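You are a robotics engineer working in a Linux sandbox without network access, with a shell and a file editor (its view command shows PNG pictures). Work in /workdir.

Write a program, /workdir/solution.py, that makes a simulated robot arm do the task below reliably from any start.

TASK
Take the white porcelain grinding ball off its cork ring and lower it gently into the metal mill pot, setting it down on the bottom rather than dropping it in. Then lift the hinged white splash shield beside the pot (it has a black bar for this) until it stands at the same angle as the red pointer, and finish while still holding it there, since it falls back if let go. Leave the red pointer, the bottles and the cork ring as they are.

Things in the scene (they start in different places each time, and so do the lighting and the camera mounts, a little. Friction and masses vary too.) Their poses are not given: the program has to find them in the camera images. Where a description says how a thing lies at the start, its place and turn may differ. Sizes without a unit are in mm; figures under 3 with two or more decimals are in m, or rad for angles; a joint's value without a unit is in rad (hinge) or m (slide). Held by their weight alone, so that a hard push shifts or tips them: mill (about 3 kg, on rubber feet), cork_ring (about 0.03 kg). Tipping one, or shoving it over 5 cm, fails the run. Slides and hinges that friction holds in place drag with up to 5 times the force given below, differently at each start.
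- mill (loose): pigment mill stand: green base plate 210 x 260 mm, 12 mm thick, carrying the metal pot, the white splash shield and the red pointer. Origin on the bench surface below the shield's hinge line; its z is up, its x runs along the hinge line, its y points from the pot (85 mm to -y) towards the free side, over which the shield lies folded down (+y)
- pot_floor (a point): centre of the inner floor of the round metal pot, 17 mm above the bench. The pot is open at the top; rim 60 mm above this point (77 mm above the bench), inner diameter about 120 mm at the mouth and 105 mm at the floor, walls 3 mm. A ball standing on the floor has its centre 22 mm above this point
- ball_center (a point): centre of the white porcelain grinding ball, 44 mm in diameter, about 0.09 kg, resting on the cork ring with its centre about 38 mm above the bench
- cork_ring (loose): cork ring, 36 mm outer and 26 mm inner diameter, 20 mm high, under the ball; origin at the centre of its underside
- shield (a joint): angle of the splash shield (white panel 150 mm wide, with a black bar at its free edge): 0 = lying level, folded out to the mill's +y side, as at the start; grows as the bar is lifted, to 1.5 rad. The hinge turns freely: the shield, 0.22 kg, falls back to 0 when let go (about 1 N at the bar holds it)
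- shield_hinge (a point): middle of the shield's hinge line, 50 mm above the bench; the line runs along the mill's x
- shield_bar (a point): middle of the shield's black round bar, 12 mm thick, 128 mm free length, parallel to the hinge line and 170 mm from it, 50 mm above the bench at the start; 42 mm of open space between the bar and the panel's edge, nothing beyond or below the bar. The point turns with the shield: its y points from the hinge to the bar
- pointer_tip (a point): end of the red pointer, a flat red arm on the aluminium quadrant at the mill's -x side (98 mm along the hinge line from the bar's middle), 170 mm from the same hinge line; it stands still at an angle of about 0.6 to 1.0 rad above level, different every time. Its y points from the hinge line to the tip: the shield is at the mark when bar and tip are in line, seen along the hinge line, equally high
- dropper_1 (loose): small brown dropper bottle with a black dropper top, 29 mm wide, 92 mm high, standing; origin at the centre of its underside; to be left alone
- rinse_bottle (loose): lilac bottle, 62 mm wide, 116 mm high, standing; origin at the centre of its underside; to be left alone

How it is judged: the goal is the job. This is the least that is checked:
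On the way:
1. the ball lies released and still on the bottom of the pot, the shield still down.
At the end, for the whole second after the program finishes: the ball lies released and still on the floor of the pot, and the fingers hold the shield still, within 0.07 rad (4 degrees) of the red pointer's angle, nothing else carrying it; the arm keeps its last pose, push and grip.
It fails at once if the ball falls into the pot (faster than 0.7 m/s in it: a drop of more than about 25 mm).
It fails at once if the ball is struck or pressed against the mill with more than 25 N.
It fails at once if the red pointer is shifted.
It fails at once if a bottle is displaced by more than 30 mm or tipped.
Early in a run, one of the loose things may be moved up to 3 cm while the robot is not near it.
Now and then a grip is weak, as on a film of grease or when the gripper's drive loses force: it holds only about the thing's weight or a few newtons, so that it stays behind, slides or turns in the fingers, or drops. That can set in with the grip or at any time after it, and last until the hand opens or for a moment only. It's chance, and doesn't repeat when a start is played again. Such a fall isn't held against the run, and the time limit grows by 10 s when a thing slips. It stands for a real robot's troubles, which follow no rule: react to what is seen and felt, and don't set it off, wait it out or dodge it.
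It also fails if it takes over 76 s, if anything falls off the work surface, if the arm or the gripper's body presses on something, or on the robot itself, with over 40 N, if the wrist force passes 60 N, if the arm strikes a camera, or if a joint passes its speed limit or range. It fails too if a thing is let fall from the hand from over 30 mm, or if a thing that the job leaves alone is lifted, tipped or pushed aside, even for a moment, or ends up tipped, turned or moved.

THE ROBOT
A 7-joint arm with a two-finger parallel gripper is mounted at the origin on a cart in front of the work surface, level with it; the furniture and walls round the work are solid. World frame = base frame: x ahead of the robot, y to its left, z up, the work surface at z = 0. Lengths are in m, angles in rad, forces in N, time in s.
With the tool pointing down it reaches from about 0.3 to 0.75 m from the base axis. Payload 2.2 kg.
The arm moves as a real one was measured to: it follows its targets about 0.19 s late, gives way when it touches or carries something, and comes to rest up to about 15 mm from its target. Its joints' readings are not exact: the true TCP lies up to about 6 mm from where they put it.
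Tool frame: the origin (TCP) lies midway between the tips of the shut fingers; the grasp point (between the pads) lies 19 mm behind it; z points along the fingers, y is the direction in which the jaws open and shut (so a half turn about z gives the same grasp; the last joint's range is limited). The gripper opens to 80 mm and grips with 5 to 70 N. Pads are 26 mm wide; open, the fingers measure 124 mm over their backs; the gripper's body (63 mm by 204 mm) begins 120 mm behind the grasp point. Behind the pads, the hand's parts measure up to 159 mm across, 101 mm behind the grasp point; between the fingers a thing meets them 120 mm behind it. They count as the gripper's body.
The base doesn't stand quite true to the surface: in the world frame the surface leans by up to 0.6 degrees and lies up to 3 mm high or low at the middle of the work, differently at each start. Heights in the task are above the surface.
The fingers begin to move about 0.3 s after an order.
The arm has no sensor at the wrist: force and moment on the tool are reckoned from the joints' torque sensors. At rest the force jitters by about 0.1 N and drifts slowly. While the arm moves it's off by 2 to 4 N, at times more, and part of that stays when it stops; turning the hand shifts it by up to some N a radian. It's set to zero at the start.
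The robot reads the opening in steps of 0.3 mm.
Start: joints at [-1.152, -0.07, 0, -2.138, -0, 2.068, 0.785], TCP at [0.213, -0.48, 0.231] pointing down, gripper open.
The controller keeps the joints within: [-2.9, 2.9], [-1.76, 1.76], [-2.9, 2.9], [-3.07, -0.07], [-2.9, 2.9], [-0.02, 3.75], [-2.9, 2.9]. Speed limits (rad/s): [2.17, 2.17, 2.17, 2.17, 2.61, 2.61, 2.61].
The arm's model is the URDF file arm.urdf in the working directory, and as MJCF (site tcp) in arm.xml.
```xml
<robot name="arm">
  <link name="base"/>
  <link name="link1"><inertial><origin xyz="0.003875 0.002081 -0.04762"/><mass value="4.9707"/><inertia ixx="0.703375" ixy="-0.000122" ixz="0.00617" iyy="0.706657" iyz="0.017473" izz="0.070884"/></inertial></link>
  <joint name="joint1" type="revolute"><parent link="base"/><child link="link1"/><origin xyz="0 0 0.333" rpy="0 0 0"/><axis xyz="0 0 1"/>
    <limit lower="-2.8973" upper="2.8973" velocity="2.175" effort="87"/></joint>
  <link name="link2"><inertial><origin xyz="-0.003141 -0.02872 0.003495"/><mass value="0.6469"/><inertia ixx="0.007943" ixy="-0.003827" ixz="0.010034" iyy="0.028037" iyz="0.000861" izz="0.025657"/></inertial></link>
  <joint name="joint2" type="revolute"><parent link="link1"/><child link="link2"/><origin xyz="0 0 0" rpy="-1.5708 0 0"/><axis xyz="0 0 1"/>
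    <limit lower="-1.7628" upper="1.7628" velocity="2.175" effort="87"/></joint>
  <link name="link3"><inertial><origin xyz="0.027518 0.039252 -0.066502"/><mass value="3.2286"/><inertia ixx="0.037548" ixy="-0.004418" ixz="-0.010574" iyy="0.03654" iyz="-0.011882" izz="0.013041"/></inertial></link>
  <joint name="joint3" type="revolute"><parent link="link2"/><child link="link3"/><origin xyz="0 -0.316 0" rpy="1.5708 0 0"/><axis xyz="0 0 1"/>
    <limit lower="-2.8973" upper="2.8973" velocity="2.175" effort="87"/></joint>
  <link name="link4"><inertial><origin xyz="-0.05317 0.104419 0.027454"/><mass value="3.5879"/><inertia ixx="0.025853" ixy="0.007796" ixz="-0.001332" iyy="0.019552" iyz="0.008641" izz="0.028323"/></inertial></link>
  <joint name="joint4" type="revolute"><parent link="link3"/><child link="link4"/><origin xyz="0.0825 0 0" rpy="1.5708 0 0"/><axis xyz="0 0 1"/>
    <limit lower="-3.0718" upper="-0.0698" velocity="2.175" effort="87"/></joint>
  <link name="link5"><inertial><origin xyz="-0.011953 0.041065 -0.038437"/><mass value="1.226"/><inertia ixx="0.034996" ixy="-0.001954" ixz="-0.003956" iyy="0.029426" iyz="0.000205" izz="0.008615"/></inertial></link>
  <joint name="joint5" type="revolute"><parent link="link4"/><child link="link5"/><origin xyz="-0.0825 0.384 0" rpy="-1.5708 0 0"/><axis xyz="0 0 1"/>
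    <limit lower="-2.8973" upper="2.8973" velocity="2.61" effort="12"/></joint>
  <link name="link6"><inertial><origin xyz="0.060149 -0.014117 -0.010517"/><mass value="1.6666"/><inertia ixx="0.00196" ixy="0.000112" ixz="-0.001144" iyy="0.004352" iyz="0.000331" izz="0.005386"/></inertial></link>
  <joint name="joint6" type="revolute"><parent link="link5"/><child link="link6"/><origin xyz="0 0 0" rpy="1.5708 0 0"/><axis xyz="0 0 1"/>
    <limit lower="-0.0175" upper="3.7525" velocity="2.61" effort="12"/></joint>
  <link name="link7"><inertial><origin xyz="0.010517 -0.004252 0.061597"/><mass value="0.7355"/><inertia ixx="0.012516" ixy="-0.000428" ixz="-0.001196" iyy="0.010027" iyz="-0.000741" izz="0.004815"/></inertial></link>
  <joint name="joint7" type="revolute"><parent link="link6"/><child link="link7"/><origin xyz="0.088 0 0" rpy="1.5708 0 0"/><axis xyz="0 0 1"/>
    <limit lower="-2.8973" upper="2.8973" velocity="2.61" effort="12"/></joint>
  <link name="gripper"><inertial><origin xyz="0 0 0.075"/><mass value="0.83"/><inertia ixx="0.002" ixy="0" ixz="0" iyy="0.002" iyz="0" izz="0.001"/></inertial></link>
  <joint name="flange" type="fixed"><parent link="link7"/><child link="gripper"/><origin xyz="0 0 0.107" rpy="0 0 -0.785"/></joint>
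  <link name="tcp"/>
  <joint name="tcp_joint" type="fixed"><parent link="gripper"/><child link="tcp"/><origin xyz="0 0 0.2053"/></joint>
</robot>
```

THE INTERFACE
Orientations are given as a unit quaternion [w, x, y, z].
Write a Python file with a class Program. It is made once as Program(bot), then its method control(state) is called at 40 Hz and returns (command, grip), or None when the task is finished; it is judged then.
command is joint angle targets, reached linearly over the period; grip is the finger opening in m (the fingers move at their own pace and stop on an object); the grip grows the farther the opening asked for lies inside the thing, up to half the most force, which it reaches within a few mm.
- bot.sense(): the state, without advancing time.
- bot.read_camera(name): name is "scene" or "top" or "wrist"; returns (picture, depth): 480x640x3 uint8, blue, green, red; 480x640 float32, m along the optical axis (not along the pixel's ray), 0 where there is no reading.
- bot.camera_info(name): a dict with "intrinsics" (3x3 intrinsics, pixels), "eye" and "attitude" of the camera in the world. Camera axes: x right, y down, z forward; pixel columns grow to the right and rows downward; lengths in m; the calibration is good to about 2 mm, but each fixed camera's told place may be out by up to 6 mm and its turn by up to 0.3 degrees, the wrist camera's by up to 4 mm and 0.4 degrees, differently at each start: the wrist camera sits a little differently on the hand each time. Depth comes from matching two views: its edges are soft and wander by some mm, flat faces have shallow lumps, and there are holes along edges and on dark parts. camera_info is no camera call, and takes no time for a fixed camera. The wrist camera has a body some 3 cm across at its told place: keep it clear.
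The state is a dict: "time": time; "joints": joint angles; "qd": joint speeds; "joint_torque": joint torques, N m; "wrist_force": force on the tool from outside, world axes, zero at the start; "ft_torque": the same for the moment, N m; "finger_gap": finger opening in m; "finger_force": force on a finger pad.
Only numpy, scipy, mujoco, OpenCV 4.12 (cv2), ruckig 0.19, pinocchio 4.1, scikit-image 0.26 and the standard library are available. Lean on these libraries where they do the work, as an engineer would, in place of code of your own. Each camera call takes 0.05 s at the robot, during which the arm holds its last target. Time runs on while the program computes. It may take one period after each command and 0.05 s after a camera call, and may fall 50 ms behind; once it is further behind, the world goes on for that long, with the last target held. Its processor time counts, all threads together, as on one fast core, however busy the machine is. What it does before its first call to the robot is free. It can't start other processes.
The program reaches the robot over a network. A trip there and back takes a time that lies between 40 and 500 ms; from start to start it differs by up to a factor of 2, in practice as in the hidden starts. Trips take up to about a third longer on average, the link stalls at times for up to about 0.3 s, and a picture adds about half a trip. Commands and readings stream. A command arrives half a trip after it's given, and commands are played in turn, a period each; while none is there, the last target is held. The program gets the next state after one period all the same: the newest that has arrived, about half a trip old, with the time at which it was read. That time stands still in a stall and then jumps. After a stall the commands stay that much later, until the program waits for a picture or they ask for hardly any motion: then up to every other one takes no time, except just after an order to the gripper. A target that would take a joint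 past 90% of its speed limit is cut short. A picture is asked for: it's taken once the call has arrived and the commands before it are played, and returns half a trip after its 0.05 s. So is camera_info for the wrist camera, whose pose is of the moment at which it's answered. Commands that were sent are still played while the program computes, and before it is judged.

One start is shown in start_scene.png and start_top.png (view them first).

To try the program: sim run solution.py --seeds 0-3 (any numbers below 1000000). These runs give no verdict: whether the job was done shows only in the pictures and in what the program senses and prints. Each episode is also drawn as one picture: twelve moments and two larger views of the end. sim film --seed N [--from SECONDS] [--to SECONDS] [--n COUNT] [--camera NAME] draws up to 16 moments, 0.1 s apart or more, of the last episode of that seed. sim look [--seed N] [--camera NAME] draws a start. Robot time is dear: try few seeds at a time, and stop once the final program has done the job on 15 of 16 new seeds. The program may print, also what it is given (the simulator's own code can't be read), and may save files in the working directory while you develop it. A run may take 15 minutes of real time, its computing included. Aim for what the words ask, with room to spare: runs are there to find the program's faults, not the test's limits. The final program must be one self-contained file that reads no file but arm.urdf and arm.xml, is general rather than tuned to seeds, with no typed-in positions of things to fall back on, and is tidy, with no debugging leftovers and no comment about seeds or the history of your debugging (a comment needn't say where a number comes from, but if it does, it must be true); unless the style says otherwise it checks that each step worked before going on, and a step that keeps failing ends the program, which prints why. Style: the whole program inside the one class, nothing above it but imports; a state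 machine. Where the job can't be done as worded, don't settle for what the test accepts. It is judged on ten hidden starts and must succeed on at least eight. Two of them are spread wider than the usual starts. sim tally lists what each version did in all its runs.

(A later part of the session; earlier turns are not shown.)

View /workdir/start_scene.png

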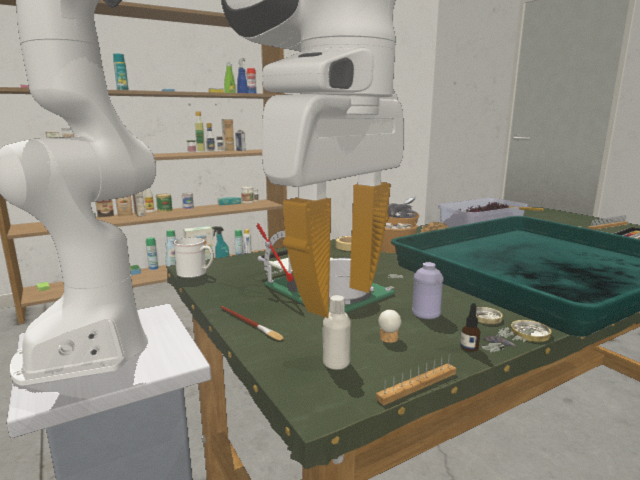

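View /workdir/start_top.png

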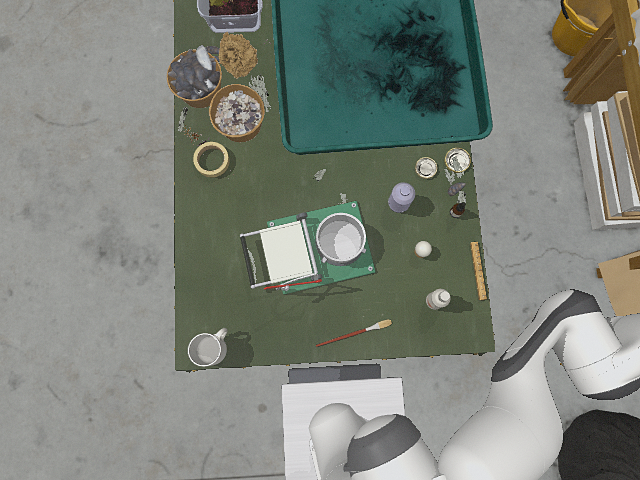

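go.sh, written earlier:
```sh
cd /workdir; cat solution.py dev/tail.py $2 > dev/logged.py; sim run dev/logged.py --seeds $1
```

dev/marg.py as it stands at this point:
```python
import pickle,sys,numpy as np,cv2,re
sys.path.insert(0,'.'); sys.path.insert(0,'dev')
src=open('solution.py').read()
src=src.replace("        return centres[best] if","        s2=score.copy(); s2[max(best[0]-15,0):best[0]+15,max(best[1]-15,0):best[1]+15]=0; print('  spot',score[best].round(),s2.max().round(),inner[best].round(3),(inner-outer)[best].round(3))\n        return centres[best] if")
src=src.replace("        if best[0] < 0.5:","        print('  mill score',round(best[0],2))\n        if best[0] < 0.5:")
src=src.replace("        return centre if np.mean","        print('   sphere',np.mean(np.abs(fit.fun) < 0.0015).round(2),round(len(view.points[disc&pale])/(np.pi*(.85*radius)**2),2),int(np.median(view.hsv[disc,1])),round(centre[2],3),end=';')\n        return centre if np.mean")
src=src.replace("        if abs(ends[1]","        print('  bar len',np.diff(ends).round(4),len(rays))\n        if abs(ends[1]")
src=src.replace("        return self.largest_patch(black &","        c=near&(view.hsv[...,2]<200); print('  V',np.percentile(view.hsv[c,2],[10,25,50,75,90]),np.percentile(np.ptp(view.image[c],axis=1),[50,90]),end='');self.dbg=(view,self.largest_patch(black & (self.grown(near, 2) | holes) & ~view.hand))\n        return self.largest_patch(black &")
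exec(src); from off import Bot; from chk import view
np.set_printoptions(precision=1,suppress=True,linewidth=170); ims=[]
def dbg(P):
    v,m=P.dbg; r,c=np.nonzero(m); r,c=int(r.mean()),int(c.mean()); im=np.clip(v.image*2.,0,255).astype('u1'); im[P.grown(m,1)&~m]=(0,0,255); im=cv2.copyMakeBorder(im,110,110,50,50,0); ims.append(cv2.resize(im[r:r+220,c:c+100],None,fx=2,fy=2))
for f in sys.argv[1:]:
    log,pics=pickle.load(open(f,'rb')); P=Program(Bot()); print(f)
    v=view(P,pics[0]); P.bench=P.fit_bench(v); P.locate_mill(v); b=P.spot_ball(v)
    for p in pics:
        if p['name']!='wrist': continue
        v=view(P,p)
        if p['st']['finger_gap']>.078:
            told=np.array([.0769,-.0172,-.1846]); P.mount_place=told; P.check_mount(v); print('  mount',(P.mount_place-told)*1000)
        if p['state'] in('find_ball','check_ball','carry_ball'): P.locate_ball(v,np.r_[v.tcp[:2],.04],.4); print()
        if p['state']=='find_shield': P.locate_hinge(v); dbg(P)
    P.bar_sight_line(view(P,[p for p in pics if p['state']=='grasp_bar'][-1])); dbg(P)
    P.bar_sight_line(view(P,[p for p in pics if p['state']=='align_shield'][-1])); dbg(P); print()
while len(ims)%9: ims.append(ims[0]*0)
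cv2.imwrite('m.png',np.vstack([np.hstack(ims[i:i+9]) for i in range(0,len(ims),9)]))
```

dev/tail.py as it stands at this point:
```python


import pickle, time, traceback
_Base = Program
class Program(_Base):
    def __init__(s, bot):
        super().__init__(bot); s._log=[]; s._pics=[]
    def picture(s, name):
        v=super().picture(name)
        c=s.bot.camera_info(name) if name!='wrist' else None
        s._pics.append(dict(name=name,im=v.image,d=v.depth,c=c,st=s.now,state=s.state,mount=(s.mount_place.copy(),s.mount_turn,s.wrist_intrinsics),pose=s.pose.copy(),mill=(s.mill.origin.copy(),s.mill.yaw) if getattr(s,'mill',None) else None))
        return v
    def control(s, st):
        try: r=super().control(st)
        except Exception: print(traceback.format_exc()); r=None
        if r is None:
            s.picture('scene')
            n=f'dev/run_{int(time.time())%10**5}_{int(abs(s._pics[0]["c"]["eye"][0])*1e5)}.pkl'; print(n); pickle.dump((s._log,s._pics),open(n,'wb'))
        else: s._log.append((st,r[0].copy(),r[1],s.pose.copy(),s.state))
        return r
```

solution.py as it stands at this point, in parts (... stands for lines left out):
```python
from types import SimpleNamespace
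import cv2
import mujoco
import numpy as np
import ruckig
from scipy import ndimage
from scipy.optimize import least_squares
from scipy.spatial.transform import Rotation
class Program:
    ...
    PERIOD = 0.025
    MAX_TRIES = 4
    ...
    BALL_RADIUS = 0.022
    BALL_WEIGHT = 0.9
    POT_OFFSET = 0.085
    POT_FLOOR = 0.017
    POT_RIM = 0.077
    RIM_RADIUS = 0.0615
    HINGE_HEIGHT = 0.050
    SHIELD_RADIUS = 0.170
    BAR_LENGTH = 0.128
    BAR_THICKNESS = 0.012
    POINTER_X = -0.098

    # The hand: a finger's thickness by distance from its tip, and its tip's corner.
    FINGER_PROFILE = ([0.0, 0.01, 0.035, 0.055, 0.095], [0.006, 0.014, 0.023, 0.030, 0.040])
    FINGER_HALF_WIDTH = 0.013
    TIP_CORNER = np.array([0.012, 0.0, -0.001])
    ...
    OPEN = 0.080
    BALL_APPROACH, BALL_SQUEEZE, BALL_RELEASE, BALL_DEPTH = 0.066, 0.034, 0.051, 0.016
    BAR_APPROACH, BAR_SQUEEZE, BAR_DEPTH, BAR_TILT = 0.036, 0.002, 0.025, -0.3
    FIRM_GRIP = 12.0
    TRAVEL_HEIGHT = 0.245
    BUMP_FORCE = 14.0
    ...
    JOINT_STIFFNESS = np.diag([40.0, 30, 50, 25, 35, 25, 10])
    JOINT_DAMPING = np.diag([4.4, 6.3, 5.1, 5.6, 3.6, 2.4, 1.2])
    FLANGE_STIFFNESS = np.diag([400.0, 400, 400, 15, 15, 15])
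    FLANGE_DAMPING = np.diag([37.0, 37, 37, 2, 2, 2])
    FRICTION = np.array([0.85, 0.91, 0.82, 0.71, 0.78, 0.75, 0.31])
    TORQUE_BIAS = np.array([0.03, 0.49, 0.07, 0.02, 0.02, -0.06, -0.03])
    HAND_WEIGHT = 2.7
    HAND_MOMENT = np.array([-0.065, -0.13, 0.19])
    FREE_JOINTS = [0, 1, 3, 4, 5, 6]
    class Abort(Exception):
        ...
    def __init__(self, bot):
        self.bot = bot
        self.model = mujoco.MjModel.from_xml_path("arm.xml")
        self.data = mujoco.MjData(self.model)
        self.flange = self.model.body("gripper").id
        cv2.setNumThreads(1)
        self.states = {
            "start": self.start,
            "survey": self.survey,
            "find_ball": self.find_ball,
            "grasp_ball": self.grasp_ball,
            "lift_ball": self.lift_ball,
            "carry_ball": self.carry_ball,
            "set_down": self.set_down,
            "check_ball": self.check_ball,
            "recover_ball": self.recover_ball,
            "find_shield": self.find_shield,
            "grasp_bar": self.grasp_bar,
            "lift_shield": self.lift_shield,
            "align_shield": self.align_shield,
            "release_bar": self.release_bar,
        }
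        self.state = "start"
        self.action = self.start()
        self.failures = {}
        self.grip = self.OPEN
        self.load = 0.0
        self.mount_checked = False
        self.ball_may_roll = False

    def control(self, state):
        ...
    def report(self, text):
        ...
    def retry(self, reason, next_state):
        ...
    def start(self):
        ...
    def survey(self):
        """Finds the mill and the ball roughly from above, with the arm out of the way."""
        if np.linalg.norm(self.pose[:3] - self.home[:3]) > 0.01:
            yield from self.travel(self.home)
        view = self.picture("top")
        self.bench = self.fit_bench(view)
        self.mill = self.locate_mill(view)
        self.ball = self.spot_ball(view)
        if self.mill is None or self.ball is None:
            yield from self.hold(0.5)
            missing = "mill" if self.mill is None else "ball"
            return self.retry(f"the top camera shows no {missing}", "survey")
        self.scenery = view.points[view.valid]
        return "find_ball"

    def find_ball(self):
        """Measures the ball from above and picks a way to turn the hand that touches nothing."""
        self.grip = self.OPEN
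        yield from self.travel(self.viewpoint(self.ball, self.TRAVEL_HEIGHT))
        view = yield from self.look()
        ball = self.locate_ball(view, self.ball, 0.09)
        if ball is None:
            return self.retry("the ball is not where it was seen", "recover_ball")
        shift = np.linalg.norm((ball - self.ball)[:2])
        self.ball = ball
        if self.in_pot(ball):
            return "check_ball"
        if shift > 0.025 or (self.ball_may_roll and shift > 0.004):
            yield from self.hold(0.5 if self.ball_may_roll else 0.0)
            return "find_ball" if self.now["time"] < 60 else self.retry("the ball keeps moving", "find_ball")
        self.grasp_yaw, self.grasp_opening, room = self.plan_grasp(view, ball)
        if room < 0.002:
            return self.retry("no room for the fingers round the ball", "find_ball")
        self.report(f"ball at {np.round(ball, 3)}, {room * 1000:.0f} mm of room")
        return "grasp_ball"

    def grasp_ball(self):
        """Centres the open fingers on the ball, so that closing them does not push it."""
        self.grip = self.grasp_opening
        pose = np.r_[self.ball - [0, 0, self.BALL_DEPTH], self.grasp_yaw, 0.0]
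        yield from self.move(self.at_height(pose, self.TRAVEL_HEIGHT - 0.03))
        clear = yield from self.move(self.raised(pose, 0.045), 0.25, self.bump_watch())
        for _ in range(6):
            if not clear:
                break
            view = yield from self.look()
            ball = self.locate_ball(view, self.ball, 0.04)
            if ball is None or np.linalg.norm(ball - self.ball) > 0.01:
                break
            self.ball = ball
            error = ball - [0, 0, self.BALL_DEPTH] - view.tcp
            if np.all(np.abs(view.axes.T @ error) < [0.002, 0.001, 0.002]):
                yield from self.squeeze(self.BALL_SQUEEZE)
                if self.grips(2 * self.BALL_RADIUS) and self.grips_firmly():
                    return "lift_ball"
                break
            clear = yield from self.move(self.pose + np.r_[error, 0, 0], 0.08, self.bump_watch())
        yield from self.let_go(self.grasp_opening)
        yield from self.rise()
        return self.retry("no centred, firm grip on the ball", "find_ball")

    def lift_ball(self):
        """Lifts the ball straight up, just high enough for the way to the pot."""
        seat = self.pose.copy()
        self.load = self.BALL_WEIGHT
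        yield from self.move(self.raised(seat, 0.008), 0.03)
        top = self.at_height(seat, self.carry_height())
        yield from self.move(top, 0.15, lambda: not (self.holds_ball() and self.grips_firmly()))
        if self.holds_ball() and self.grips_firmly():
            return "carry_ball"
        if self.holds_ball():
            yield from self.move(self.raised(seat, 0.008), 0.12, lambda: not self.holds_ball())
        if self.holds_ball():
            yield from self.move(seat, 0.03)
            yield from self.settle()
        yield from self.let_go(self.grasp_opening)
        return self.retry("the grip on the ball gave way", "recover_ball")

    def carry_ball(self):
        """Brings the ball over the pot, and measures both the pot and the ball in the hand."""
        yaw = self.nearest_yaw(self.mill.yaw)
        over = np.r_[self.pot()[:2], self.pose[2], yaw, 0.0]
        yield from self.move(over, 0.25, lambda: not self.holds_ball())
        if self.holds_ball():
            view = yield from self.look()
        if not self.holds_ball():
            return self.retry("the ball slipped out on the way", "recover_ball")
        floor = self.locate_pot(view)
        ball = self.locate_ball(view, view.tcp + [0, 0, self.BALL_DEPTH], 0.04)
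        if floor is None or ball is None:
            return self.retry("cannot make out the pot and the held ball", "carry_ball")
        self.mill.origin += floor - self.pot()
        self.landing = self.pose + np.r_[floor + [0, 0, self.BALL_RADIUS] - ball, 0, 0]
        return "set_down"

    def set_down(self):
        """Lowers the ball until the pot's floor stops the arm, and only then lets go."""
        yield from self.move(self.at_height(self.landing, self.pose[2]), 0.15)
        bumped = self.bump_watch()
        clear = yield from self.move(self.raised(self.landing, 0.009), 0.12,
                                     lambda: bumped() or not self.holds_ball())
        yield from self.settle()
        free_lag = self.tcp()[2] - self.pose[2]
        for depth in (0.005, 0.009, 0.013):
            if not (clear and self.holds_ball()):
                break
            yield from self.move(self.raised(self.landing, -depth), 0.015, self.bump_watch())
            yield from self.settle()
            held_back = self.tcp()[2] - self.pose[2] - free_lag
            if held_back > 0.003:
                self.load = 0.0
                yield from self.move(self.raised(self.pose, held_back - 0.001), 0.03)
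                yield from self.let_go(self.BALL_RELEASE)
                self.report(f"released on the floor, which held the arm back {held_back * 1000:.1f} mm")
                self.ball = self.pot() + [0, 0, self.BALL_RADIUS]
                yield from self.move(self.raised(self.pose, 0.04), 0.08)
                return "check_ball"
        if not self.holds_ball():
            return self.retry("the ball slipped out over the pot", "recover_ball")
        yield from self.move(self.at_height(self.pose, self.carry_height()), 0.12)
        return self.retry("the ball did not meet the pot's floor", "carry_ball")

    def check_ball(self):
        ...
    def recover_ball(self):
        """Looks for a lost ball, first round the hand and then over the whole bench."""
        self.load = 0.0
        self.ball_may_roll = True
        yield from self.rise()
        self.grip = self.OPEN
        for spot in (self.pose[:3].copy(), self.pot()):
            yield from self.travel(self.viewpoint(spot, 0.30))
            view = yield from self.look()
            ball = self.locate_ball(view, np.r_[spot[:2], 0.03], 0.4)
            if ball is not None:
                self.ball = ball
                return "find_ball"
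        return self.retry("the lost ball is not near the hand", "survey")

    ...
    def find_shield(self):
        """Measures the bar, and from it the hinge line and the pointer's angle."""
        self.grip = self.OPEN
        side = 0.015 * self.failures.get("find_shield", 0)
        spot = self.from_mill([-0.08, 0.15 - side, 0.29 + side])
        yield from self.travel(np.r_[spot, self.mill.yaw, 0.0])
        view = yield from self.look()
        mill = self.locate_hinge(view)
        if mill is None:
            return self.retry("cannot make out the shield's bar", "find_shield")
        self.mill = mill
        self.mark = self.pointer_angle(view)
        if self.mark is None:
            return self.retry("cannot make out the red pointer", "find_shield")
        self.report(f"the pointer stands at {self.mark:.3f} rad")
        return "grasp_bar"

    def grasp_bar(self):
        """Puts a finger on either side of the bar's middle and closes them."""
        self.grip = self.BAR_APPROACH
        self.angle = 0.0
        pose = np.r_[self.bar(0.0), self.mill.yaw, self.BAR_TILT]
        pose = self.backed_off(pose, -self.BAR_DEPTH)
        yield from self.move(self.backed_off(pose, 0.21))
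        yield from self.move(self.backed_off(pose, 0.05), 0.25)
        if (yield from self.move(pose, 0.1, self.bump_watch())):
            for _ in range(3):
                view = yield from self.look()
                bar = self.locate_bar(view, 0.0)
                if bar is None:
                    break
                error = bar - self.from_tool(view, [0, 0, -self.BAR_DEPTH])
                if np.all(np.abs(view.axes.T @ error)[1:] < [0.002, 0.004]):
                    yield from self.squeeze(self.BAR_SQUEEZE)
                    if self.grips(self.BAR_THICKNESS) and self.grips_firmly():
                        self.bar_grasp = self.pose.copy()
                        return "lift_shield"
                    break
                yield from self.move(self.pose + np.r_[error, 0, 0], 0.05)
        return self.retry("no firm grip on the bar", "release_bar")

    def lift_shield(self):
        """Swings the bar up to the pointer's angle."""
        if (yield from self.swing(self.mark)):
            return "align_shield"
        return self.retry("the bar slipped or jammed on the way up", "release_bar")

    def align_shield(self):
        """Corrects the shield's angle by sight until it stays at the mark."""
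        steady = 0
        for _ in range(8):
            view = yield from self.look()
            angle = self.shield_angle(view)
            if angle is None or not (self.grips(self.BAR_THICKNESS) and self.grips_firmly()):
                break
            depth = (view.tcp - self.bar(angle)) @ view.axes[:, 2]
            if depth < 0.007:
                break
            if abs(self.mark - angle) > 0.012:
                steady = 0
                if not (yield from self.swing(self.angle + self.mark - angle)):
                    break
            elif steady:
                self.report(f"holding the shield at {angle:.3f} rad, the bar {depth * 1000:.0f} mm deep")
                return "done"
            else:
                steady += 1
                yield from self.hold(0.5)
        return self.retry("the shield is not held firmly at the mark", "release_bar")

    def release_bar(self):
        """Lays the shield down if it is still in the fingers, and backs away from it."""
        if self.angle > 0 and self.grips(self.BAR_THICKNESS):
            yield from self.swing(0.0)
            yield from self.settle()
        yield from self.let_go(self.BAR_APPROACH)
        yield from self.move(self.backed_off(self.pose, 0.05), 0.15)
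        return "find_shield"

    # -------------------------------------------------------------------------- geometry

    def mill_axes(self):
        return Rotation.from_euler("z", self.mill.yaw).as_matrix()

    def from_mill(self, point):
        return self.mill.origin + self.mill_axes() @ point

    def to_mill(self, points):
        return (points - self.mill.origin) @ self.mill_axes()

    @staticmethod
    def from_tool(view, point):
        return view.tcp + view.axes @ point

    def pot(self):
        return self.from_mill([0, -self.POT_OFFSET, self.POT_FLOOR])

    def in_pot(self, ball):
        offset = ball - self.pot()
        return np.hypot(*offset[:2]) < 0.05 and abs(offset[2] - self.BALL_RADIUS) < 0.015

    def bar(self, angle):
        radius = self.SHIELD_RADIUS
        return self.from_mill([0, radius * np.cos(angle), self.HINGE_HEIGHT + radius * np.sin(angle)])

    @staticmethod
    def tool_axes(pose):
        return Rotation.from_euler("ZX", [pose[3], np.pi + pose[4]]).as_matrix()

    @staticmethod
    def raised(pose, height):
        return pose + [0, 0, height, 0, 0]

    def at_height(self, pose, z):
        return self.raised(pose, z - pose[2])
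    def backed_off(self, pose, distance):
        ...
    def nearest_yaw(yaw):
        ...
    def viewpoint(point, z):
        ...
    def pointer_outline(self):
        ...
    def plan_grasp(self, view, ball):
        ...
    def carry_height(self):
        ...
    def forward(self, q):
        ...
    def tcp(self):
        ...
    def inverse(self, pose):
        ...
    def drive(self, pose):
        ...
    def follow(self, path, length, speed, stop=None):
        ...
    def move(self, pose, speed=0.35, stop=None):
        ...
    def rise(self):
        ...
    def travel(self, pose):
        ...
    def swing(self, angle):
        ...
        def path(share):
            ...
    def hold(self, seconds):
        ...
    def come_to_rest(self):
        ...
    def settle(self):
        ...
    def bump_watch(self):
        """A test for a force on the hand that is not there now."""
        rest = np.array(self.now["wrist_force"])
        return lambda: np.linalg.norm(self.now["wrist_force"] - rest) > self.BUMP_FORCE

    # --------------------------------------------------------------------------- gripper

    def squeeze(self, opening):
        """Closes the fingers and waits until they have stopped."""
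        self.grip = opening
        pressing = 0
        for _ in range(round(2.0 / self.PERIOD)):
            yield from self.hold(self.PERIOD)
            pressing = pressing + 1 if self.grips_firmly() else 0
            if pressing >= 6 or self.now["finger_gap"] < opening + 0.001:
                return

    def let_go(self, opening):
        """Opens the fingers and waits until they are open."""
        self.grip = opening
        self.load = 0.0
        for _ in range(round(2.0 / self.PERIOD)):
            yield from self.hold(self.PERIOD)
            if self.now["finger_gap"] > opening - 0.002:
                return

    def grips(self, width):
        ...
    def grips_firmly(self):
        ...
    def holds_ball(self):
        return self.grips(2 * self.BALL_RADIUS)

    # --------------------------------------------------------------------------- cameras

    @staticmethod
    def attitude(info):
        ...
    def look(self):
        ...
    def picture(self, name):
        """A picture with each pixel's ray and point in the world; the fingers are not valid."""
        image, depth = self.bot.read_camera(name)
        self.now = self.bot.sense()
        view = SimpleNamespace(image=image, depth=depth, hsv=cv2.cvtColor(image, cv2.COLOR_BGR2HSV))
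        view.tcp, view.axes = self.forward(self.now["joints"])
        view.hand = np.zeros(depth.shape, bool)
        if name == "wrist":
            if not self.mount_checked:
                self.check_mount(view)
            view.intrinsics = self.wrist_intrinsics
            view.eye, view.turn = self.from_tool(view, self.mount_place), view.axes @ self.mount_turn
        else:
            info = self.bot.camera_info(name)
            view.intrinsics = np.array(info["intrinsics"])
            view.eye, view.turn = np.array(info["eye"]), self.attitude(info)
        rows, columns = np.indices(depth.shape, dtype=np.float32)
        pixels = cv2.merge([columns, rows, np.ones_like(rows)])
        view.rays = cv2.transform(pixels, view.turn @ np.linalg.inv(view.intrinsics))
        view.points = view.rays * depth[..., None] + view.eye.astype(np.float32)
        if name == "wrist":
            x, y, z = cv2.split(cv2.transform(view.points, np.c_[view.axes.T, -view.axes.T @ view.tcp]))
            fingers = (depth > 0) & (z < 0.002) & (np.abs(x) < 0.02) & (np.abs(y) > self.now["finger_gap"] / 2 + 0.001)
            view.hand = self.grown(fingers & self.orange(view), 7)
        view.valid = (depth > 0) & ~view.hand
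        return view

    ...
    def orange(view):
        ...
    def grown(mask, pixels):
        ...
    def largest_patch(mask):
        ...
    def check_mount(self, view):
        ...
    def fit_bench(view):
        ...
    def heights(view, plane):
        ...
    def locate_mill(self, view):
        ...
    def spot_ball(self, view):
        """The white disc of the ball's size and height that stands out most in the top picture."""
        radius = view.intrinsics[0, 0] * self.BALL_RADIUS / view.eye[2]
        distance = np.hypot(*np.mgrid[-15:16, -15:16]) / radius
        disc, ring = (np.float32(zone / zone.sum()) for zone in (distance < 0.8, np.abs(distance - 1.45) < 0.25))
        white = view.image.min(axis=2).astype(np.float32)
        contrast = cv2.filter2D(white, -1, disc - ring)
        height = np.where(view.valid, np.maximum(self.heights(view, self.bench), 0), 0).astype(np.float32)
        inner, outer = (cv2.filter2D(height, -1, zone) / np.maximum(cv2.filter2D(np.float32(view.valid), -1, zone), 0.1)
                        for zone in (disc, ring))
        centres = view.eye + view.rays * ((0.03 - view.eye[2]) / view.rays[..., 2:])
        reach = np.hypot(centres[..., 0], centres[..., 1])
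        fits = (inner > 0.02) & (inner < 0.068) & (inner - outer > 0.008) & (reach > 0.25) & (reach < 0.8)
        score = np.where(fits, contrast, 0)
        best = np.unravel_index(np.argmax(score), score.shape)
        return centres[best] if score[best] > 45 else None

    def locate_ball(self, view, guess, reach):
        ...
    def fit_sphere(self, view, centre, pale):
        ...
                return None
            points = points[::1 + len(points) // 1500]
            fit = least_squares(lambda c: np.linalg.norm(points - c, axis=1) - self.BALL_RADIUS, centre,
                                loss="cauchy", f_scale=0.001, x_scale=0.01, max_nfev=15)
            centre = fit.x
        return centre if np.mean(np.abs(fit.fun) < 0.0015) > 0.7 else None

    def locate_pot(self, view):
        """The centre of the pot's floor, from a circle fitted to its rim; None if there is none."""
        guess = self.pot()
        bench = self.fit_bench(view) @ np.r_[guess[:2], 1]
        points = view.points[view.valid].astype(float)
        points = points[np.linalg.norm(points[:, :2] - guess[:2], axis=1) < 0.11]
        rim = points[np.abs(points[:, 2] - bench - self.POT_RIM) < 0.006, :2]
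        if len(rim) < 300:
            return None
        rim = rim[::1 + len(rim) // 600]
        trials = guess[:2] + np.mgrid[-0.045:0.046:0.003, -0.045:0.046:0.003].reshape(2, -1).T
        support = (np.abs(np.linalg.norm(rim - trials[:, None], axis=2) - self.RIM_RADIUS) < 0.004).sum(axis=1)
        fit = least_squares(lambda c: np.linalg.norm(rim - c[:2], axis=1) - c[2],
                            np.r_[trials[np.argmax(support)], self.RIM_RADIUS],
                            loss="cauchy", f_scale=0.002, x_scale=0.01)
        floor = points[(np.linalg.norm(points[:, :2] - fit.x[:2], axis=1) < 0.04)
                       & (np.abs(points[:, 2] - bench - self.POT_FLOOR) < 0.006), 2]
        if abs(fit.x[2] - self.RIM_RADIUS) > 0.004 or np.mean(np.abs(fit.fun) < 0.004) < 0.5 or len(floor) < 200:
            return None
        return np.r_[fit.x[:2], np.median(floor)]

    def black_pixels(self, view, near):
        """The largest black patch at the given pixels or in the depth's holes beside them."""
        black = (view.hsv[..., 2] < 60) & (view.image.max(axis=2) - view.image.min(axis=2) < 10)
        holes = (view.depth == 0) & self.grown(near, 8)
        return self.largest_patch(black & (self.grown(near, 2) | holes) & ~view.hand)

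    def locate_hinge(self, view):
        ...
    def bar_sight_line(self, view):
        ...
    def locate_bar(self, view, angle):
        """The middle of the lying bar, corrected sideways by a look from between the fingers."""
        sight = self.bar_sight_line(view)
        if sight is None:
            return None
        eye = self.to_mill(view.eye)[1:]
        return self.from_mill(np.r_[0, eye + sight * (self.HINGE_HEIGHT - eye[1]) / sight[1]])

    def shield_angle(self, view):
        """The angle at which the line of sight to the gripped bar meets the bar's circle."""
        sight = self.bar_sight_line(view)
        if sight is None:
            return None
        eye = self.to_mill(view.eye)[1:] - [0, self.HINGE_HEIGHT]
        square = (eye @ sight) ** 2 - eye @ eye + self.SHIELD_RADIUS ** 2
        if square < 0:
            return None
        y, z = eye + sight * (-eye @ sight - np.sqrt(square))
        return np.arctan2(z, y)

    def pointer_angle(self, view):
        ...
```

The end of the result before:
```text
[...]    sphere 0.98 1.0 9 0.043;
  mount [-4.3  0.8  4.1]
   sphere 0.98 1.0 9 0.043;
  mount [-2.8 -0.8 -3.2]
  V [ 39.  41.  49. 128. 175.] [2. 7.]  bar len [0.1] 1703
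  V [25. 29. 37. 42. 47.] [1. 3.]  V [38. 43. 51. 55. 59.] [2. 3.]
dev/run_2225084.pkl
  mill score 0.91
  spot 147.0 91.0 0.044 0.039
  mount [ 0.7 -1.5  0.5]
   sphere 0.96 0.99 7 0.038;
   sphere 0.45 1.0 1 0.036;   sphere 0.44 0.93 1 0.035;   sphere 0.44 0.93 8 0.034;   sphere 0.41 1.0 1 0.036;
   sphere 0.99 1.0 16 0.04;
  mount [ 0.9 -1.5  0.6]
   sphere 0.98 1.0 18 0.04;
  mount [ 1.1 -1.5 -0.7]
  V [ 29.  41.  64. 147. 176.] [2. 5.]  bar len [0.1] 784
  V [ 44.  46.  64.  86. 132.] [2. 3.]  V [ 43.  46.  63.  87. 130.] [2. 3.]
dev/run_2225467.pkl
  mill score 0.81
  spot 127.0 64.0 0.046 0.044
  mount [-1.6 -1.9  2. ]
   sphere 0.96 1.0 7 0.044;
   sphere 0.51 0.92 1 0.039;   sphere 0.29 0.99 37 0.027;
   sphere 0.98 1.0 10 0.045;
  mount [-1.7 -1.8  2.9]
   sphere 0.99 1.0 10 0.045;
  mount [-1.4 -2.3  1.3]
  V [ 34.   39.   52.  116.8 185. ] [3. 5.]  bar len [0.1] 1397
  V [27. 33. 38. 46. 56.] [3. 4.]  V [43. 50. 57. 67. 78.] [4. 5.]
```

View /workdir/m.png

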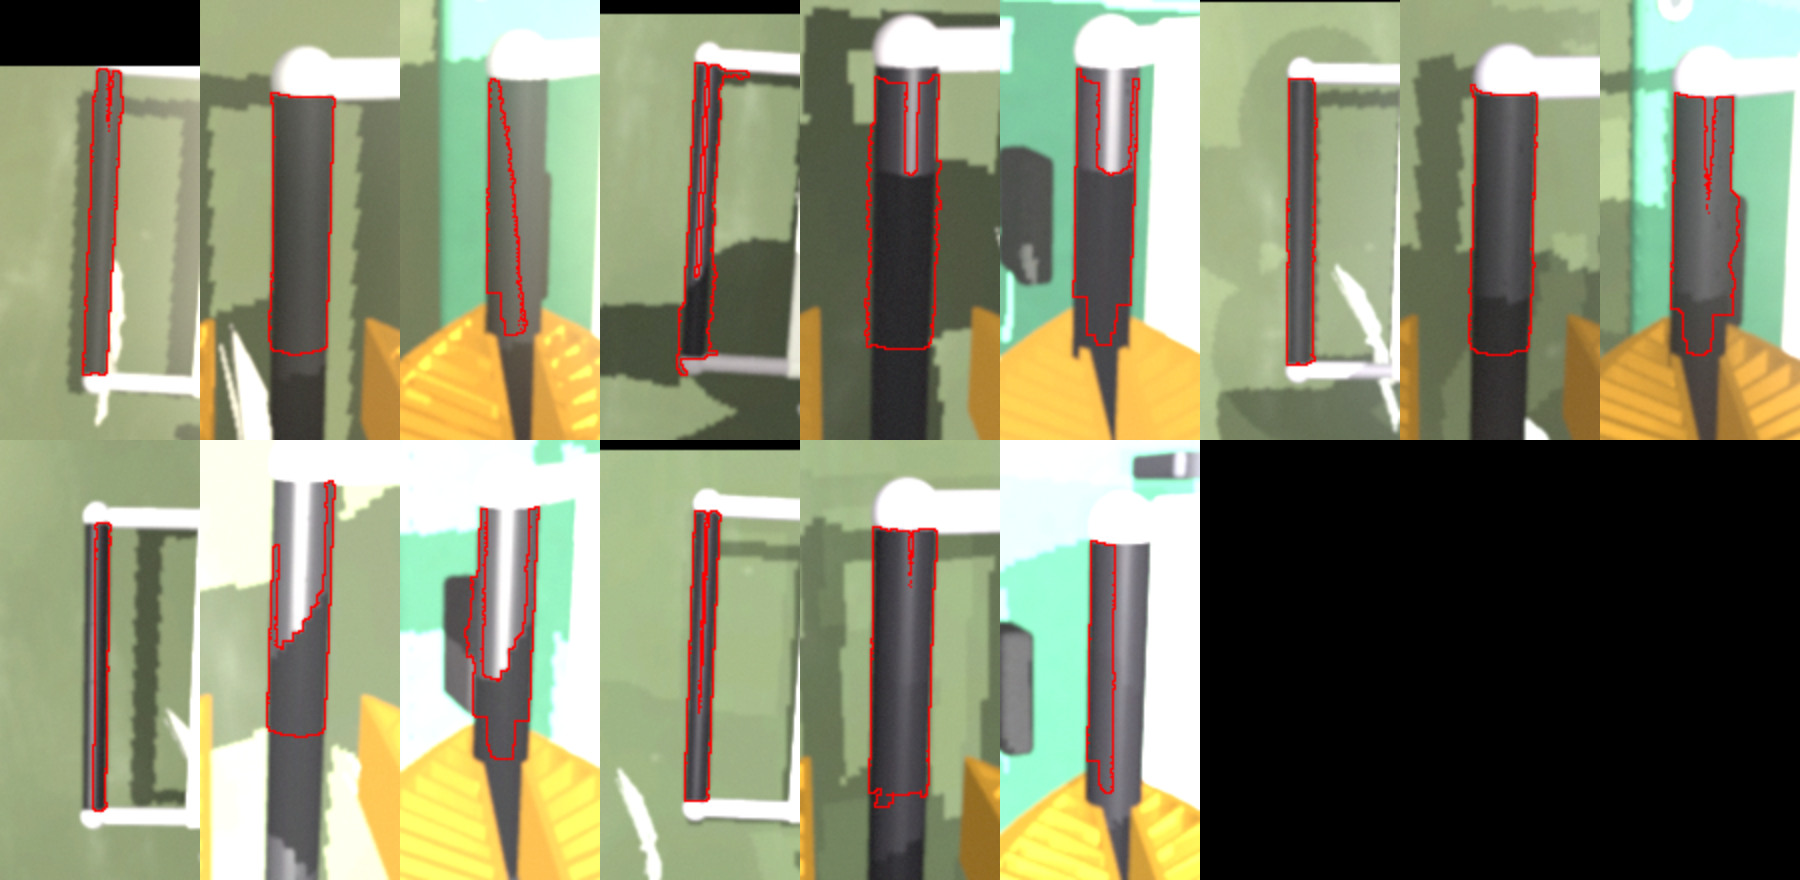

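```bash
cd /workdir; cp solution.py dev/v1.py; python3 - <<'E'
s=open('solution.py').read()
def between(a,b,new):
    global s
    i=s.index(a); j=s.index(b,i); s=s[:i]+new+s[j:]
def rep(a,b):
    global s
    assert s.count(a)==1,(a,s.count(a)); s=s.replace(a,b)

between("    def black_pixels(","    def shield_angle(",'''    def bar_rays(self, view, on_bar):
        """The rays to the bar, given its pixels in the depth, which has holes on the black."""
        closed = cv2.morphologyEx(on_bar.astype(np.uint8), cv2.MORPH_CLOSE, np.ones((9, 9), np.uint8))
        return view.rays[self.largest_patch((closed > 0) & ~view.hand)].astype(float)

    def locate_hinge(self, view):
        """The mill's pose from the bar, the outermost edge of the lying shield; or None."""
        plane = self.fit_bench(view)
        normal = np.r_[-plane[:2], 1]
        x, y, _ = cv2.split(self.to_mill(view.points))
        level = (view.valid & (np.abs(self.heights(view, plane) - self.HINGE_HEIGHT) < 0.012)
                 & (np.abs(x) < 0.13) & (np.abs(y - self.SHIELD_RADIUS) < 0.06))
        if level.sum() < 500:
            return None
        outer = level & (y > np.percentile(y[level], 99) - 0.035)
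        ends = np.percentile(x[outer], [1, 99])
        rays = self.bar_rays(view, outer & (np.abs(x - ends.mean()) < 0.055))
        if len(rays) < 500 or abs(ends[1] - ends[0] - self.SHIELD_WIDTH) > 0.02:
            return None
        points = view.eye + rays * ((plane[2] + self.HINGE_HEIGHT - view.eye @ normal) / (rays @ normal))[:, None]
        middle = points.mean(axis=0)
        along = np.linalg.svd(points - middle, full_matrices=False)[2][0]
        along *= np.sign(along @ self.mill_axes()[:, 0])
        yaw = np.arctan2(along[1], along[0])
        origin = middle - [-self.SHIELD_RADIUS * np.sin(yaw), self.SHIELD_RADIUS * np.cos(yaw), self.HINGE_HEIGHT]
        return SimpleNamespace(origin=origin, yaw=yaw)

    def bar_sight_line(self, view):
        """The direction, seen along the hinge line, from the camera to the bar in the fingers."""
        local = self.to_tool(view, view.points)
        beside_fingers = (np.abs(local - [0.038, 0, -self.BAR_DEPTH]) < [0.02, 0.02, 0.03]).all(axis=2)
        rays = self.bar_rays(view, view.valid & beside_fingers) @ self.mill_axes()
        if len(rays) < 500:
            return None
        bearing = np.median(np.arctan2(rays[:, 2], rays[:, 1]))
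        return np.array([np.cos(bearing), np.sin(bearing)])

    def locate_bar(self, view):
        """The middle of the lying bar, corrected sideways by a look from between the fingers."""
        sight = self.bar_sight_line(view)
        if sight is None:
            return None
        eye = self.to_mill(view.eye)[1:]
        return self.from_mill(np.r_[0, eye + sight * (self.HINGE_HEIGHT - eye[1]) / sight[1]])

''')
rep("    BAR_LENGTH = 0.128\n","    SHIELD_WIDTH = 0.150\n")
rep("x, y, z = cv2.split(cv2.transform(view.points, np.c_[view.axes.T, -view.axes.T @ view.tcp]))","x, y, z = cv2.split(self.to_tool(view, view.points))")
rep('''    def pot(self):''','''    @staticmethod
    def to_tool(view, points):
        return (points - view.tcp) @ view.axes

    def pot(self):''')
rep("< 0.05 and abs(offset[2]","< 0.056 and abs(offset[2]")

between("    def find_ball(self):","    def set_down(self):",'''    def find_ball(self):
        """Measures the resting ball from above and picks a turn of the hand that touches nothing."""
        self.grip = self.OPEN
        for _ in range(5):
            yield from self.travel(self.viewpoint(self.ball, self.TRAVEL_HEIGHT))
            view = yield from self.look()
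            self.refresh_pot(view)
            ball = self.locate_ball(view, self.ball, 0.12)
            if ball is None:
                return self.retry("the ball is not where it was seen", "recover_ball")
            shift = np.linalg.norm((ball - self.ball)[:2])
            self.ball = ball
            if self.in_pot(ball):
                return "check_ball"
            if shift < (0.004 if self.ball_may_roll else 0.025):
                break
            yield from self.hold(0.4 if self.ball_may_roll else 0.0)
        else:
            return self.retry("the ball keeps moving", "find_ball")
        self.grasp_yaw, self.grasp_opening, room = self.plan_grasp(view, ball)
        if room < 0.002:
            return self.retry("no room for the fingers round the ball", "find_ball")
        self.report(f"ball at {np.round(ball, 3)}, {room * 1000:.0f} mm of room")
        return "approach_ball"

    def approach_ball(self):
        """Brings the open fingertips to just above the ball."""
        self.grip = self.grasp_opening
        pose = np.r_[self.ball + [0, 0, self.BALL_RADIUS + 0.008], self.grasp_yaw, 0.0]
        yield from self.move(self.at_height(pose, self.TRAVEL_HEIGHT - 0.02))
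        if (yield from self.move(pose, 0.25, self.bump_watch())):
            return "grasp_ball"
        return self.retry("the hand met something on the way down", "find_ball")

    def grasp_ball(self):
        """Centres the open fingers on the ball, so that closing them does not push it."""
        for _ in range(6):
            view = yield from self.look()
            ball = self.locate_ball(view, self.ball, 0.04)
            if ball is None or np.linalg.norm(ball - self.ball) > 0.01:
                break
            self.ball = ball
            error = ball - [0, 0, self.BALL_DEPTH] - view.tcp
            if np.all(np.abs(error @ view.axes) < [0.002, 0.001, 0.002]):
                self.ball_in_hand = self.to_tool(view, ball)
                yield from self.squeeze(self.BALL_SQUEEZE)
                if self.holds_ball() and self.grips_firmly():
                    return "lift_ball"
                yield from self.let_go(self.grasp_opening)
                return self.retry("the grip on the ball is weak", "grasp_ball")
            if not (yield from self.move(self.pose + np.r_[error, 0, 0], 0.08, self.bump_watch())):
                break
        return self.retry("cannot centre the fingers on the ball", "find_ball")

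    def lift_ball(self):
        """Checks that the ball follows a small lift, then raises it just enough for the way."""
        self.seat = self.pose.copy()
        self.load = self.BALL_WEIGHT
        yield from self.move(self.raised(self.seat, 0.007), 0.03)
        view = yield from self.look()
        ball = self.locate_ball(view, self.from_tool(view, self.ball_in_hand), 0.03)
        if ball is not None and np.linalg.norm(self.to_tool(view, ball) - self.ball_in_hand) < 0.003:
            top = self.at_height(self.seat, self.carry_height())
            if (yield from self.move(top, 0.15, lambda: not (self.holds_ball() and self.grips_firmly()))):
                return "carry_ball"
        return self.retry("the grip on the ball gives way", "put_back")

    def put_back(self):
        """Returns a slipping ball to where it lay, for a fresh grip."""
        for height, speed in ((0.007, 0.15), (0.0, 0.03)):
            if self.holds_ball():
                yield from self.move(self.raised(self.seat, height), speed, lambda: not self.holds_ball())
        yield from self.settle()
        returned = self.holds_ball()
        yield from self.let_go(self.grasp_opening)
        return "grasp_ball" if returned else "recover_ball"

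    def carry_ball(self):
        """Brings the ball over the pot, and measures both the pot and the ball in the hand."""
        over = np.r_[self.pot()[:2], self.pose[2], self.nearest_yaw(self.mill.yaw), 0.0]
        if (yield from self.move(over, 0.25, lambda: not self.holds_ball())):
            view = yield from self.look()
            if self.holds_ball():
                ball = self.locate_ball(view, self.from_tool(view, self.ball_in_hand), 0.04)
                if ball is None or not self.refresh_pot(view):
                    return self.retry("cannot make out the pot and the held ball", "carry_ball")
                self.landing = self.pose + np.r_[self.pot() + [0, 0, self.BALL_RADIUS] - ball, 0, 0]
                return "set_down"
        return self.retry("the ball slipped out on the way", "recover_ball")

''')
rep('''            "grasp_ball": self.grasp_ball,
            "lift_ball": self.lift_ball,
''','''            "approach_ball": self.approach_ball,
            "grasp_ball": self.grasp_ball,
            "lift_ball": self.lift_ball,
            "put_back": self.put_back,
''')
rep('''            "grasp_bar": self.grasp_bar,
''','''            "approach_bar": self.approach_bar,
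            "grasp_bar": self.grasp_bar,
''')
rep('''        return "grasp_bar"

''','''        return "approach_bar"

''')
between("    def grasp_bar(self):","    def lift_shield(self):",'''    def approach_bar(self):
        """Puts a finger on either side of the bar's middle, the hand leaning away from the panel."""
        self.grip = self.BAR_APPROACH
        self.angle = 0.0
        pose = self.backed_off(np.r_[self.bar(0.0), self.mill.yaw, self.BAR_TILT], -self.BAR_DEPTH)
        yield from self.move(self.backed_off(pose, 0.23))
        yield from self.move(self.backed_off(pose, 0.05), 0.25)
        if (yield from self.move(pose, 0.1, self.bump_watch())):
            return "grasp_bar"
        return self.retry("the hand met something beside the bar", "release_bar")

    def grasp_bar(self):
        """Centres the fingers on the bar and closes them."""
        for _ in range(4):
            view = yield from self.look()
            bar = self.locate_bar(view)
            if bar is None:
                break
            error = bar - self.from_tool(view, [0, 0, -self.BAR_DEPTH])
            if np.all(np.abs(error @ view.axes)[1:] < [0.002, 0.004]):
                yield from self.squeeze(self.BAR_SQUEEZE)
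                if self.holds_bar() and self.grips_firmly():
                    self.bar_grasp = self.pose.copy()
                    return "lift_shield"
                yield from self.let_go(self.BAR_APPROACH)
                return self.retry("the grip on the bar is weak", "grasp_bar")
            yield from self.move(self.pose + np.r_[error, 0, 0], 0.05)
        return self.retry("cannot centre the fingers on the bar", "release_bar")

''')
between("    def release_bar(self):","    # ------",'''    def release_bar(self):
        """Lays the shield down for a fresh grip if it is still held; otherwise backs away."""
        laid_down = False
        if self.holds_bar():
            laid_down = yield from self.swing(0.0)
            yield from self.settle()
        yield from self.let_go(self.BAR_APPROACH)
        if laid_down:
            return "grasp_bar"
        yield from self.move(self.backed_off(self.pose, 0.05), 0.15)
        return "find_shield"

''')
s=s.replace("self.grips(self.BAR_THICKNESS)","self.holds_bar()")
rep('''        return self.grips(2 * self.BALL_RADIUS)
''','''        return self.grips(2 * self.BALL_RADIUS)

    def holds_bar(self):
        return self.grips(self.BAR_THICKNESS)
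''')
between("    def squeeze(self, opening):","    def let_go(",'''    def squeeze(self, opening):
        """Closes the fingers and waits until they have moved and stopped again."""
        self.grip = opening
        gaps = [self.now["finger_gap"]]
        while len(gaps) * self.PERIOD < 2.0:
            yield from self.hold(self.PERIOD)
            gaps.append(self.now["finger_gap"])
            stopped = gaps[0] - gaps[-1] > 0.004 and np.ptp(gaps[-6 if self.grips_firmly() else -20:]) < 0.0005
            if stopped:
                return

''')
rep('''    def locate_pot(self, view):''','''    def refresh_pot(self, view):
        """Shifts the mill's known place to the pot in a picture; False if none is made out."""
        floor = self.locate_pot(view)
        if floor is not None:
            self.mill.origin += floor - self.pot()
        return floor is not None

    def locate_pot(self, view):''')
rep("np.r_[spot[:2], 0.03], 0.4)","np.r_[spot[:2], 0.04], 0.4)")
rep('''        score = np.where(fits, contrast, 0)
''','''        x, y, _ = cv2.split(self.to_mill(centres))
        on_mill = (np.abs(x) < 0.115) & (y > -0.15) & (y < 0.19)
        score = np.where(fits & ~on_mill, contrast, 0)
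''')
rep('''        self.ball = self.spot_ball(view)
        if self.mill is None or self.ball is None:
''','''        self.ball = None if self.mill is None else self.spot_ball(view)
        if self.ball is None:
''')
open('solution.py','w').write(s)

s=open('dev/marg.py').read()
import re
s='\n'.join(l for l in s.split('\n') if 'largest_patch(black' not in l and 'bar len' not in l)
s=s.replace("exec(src)","""src=src.replace("        return view.rays[self.largest_patch((closed","        self.dbg=(view,self.largest_patch((closed > 0) & ~view.hand))\\n        return view.rays[self.largest_patch((closed").replace("        if len(rays) < 500 or","        print('  width',np.diff(ends)*1000,len(rays))\\n        if len(rays) < 500 or")
exec(src)""").replace("P.locate_mill(v);","P.mill=P.locate_mill(v);").replace("P.locate_hinge(v); dbg(P)","m=P.locate_hinge(v); o=pics[-1]['mill']; print('  hinge new-old',(m.origin-o[0])*1000,round(m.yaw-o[1],3)); dbg(P)")
s=s.replace("        if p['st']['finger_gap']>.078:","        if 0:").replace("        if p['state'] in(","        if 0 and p['state'] in(")
open('dev/marg.py','w').write(s)
E
python3 dev/marg.py dev/run_*.pkl; cp m.png w0.png; python3 dev/chk.py dev/run_*.pkl | grep -E "pointer|shield|ERR"
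```

View /workdir/w0.png

```text
dev/run_2224135.pkl
  mill score 0.9
  spot 141.0 58.0 0.044 0.04
  width [143.6] 1466
  hinge new-old [-3.9 -1.3 -0. ] -0.002

dev/run_2225072.pkl
  mill score 0.89
  spot 119.0 71.0 0.048 0.045
  width [150.5] 1393
  hinge new-old [5.6 0.8 0.1] 0.002

dev/run_2225074.pkl
  mill score 0.92
  spot 132.0 67.0 0.044 0.042
  width [148.5] 1249
  hinge new-old [ 1.1  0.4 -0. ] -0.002

dev/run_2225084.pkl
  mill score 0.91
  spot 147.0 78.0 0.044 0.039
  width [148.8] 1297
  hinge new-old [-0.1  3.  -0. ] -0.002

dev/run_2225467.pkl
  mill score 0.81
  spot 127.0 60.0 0.046 0.044
  width [146.8] 1234
  hinge new-old [-0.3  0.3  0. ] -0.012

  pointer: used 0.686 line 0.685 tip-corner 0.653 rmax 168 x -95 n 388 lean 0.000
  shield: used 0.703 panel plane 0.696 n 5567 offset 1.4
  pointer: used 0.897 line 0.899 tip-corner 0.851 rmax 166 x -101 n 449 lean 0.006
  shield: used 0.892 panel plane 0.875 n 2830 offset 1.6
  pointer: used 0.681 line 0.683 tip-corner 0.642 rmax 168 x -100 n 382 lean 0.001
  shield: used 0.674 panel plane 0.658 n 6118 offset 1.8
  pointer: used 0.767 line 0.779 tip-corner 0.729 rmax 166 x -99 n 477 lean 0.007
  shield: used 0.754 panel plane 0.764 n 4252 offset -0.1
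  pointer: used 0.956 line 0.952 tip-corner 0.912 rmax 167 x -98 n 474 lean 0.003
  shield: used 0.966 panel plane 0.960 n 1893 offset 1.2
```

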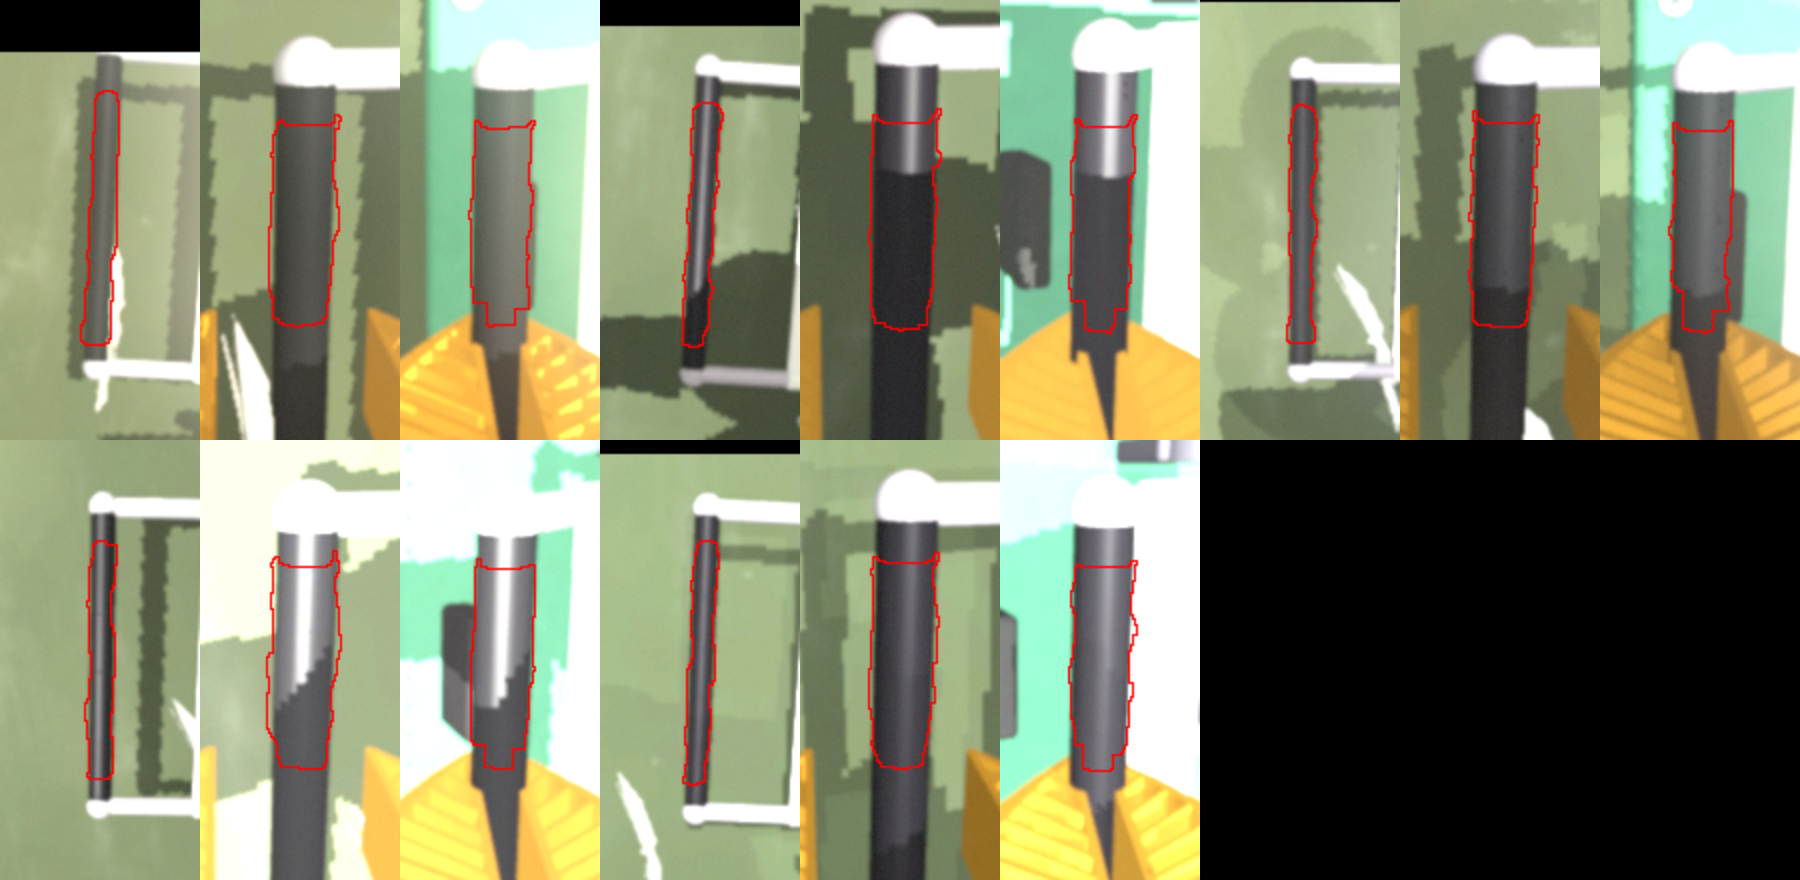

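```bash
cd /workdir; python3 - <<'E'
s=open('solution.py').read()
a='''        if level.sum() < 500:
            return None
'''
assert a in s
s=s.replace(a,'''        level &= self.largest_patch(self.grown(level, 3))
'''+a)
open('solution.py','w').write(s)
s=open('dev/tail.py').read()
s=s.replace("            s.picture('scene')","            s.picture('top'); s.picture('scene')")
open('dev/tail.py','w').write(s)
E
cat > dev/inject.py <<'E'

_Logged = Program
class Program(_Logged):
    stage=0; n=0; on=False
    def control(s, st):
        r=super().control(st)
        if r is None: return r
        q,g=r
        if s.stage==0:
            if s.state=='lift_ball' and s.pose[2]>.05: s.on=True
            if s.on and g>.045: s.on=False; s.stage=1
            if s.on: g=.0432
        elif s.stage==1:
            if s.state=='carry_ball' and np.linalg.norm(s.pose[:2]-s.seat[:2])>.012: s.on=True
            if s.on: g=max(g,.05); s.n+=1
            if s.n>14: s.on=False; s.n=0; s.stage=2
        elif s.stage==2:
            if s.state=='lift_shield' and s.angle>.15: s.on=True
            if s.on: g=.036; s.n+=1
            if s.n>20: s.on=False; s.stage=3
        return q,g
E
bash dev/go.sh 7-8 dev/inject.py
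```

```text
seed 7: ran (19.82 s, 0.44 s of it while the program computed)
  peaks (forces smoothed over 0.04 s; joint_speed as a share of its limit): {'wrist_N': 2.53, 'joint_speed': 0.42}
  printed:
      2.6 s  find_ball: ball at [ 0.46  -0.114  0.04 ], 18 mm of room
      8.9 s  lift_ball: the grip on the ball gives way
     11.9 s  grasp_ball: cannot centre the fingers on the ball
     14.2 s  find_ball: the ball is not where it was seen
     16.8 s  find_ball: no room for the fingers round the ball
     17.5 s  find_ball: no room for the fingers round the ball
     18.0 s  find_ball: giving up: no room for the fingers round the ball (4 failures)
    dev/run_22757_24219.pkl
seed 8: ran (56.53 s, 0.39 s of it while the program computed)
  peaks (forces smoothed over 0.04 s; joint_speed as a share of its limit): {'wrist_N': 5.87, 'joint_speed': 0.62}
  printed:
      2.2 s  find_ball: ball at [ 0.488 -0.285  0.04 ], 22 mm of room
      8.4 s  lift_ball: the grip on the ball gives way
     15.1 s  carry_ball: the ball slipped out on the way
     18.3 s  find_ball: ball at [ 0.513 -0.08   0.025], 19 mm of room
     30.5 s  set_down: released on the floor, which held the arm back 4.6 mm
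     33.3 s  check_ball: the ball lies still in the pot
     35.8 s  find_shield: the pointer stands at 0.851 rad
     42.2 s  lift_shield: the bar slipped or jammed on the way up
     45.1 s  find_shield: the pointer stands at 0.849 rad
     54.8 s  align_shield: holding the shield at 0.847 rad, the bar 20 mm deep
    dev/run_22803_22797.pkl
seed 7 drawn, picture: /workdir/pics/film_11_7.png
seed 8 drawn, picture: /workdir/pics/film_11_8.png
2 run
```

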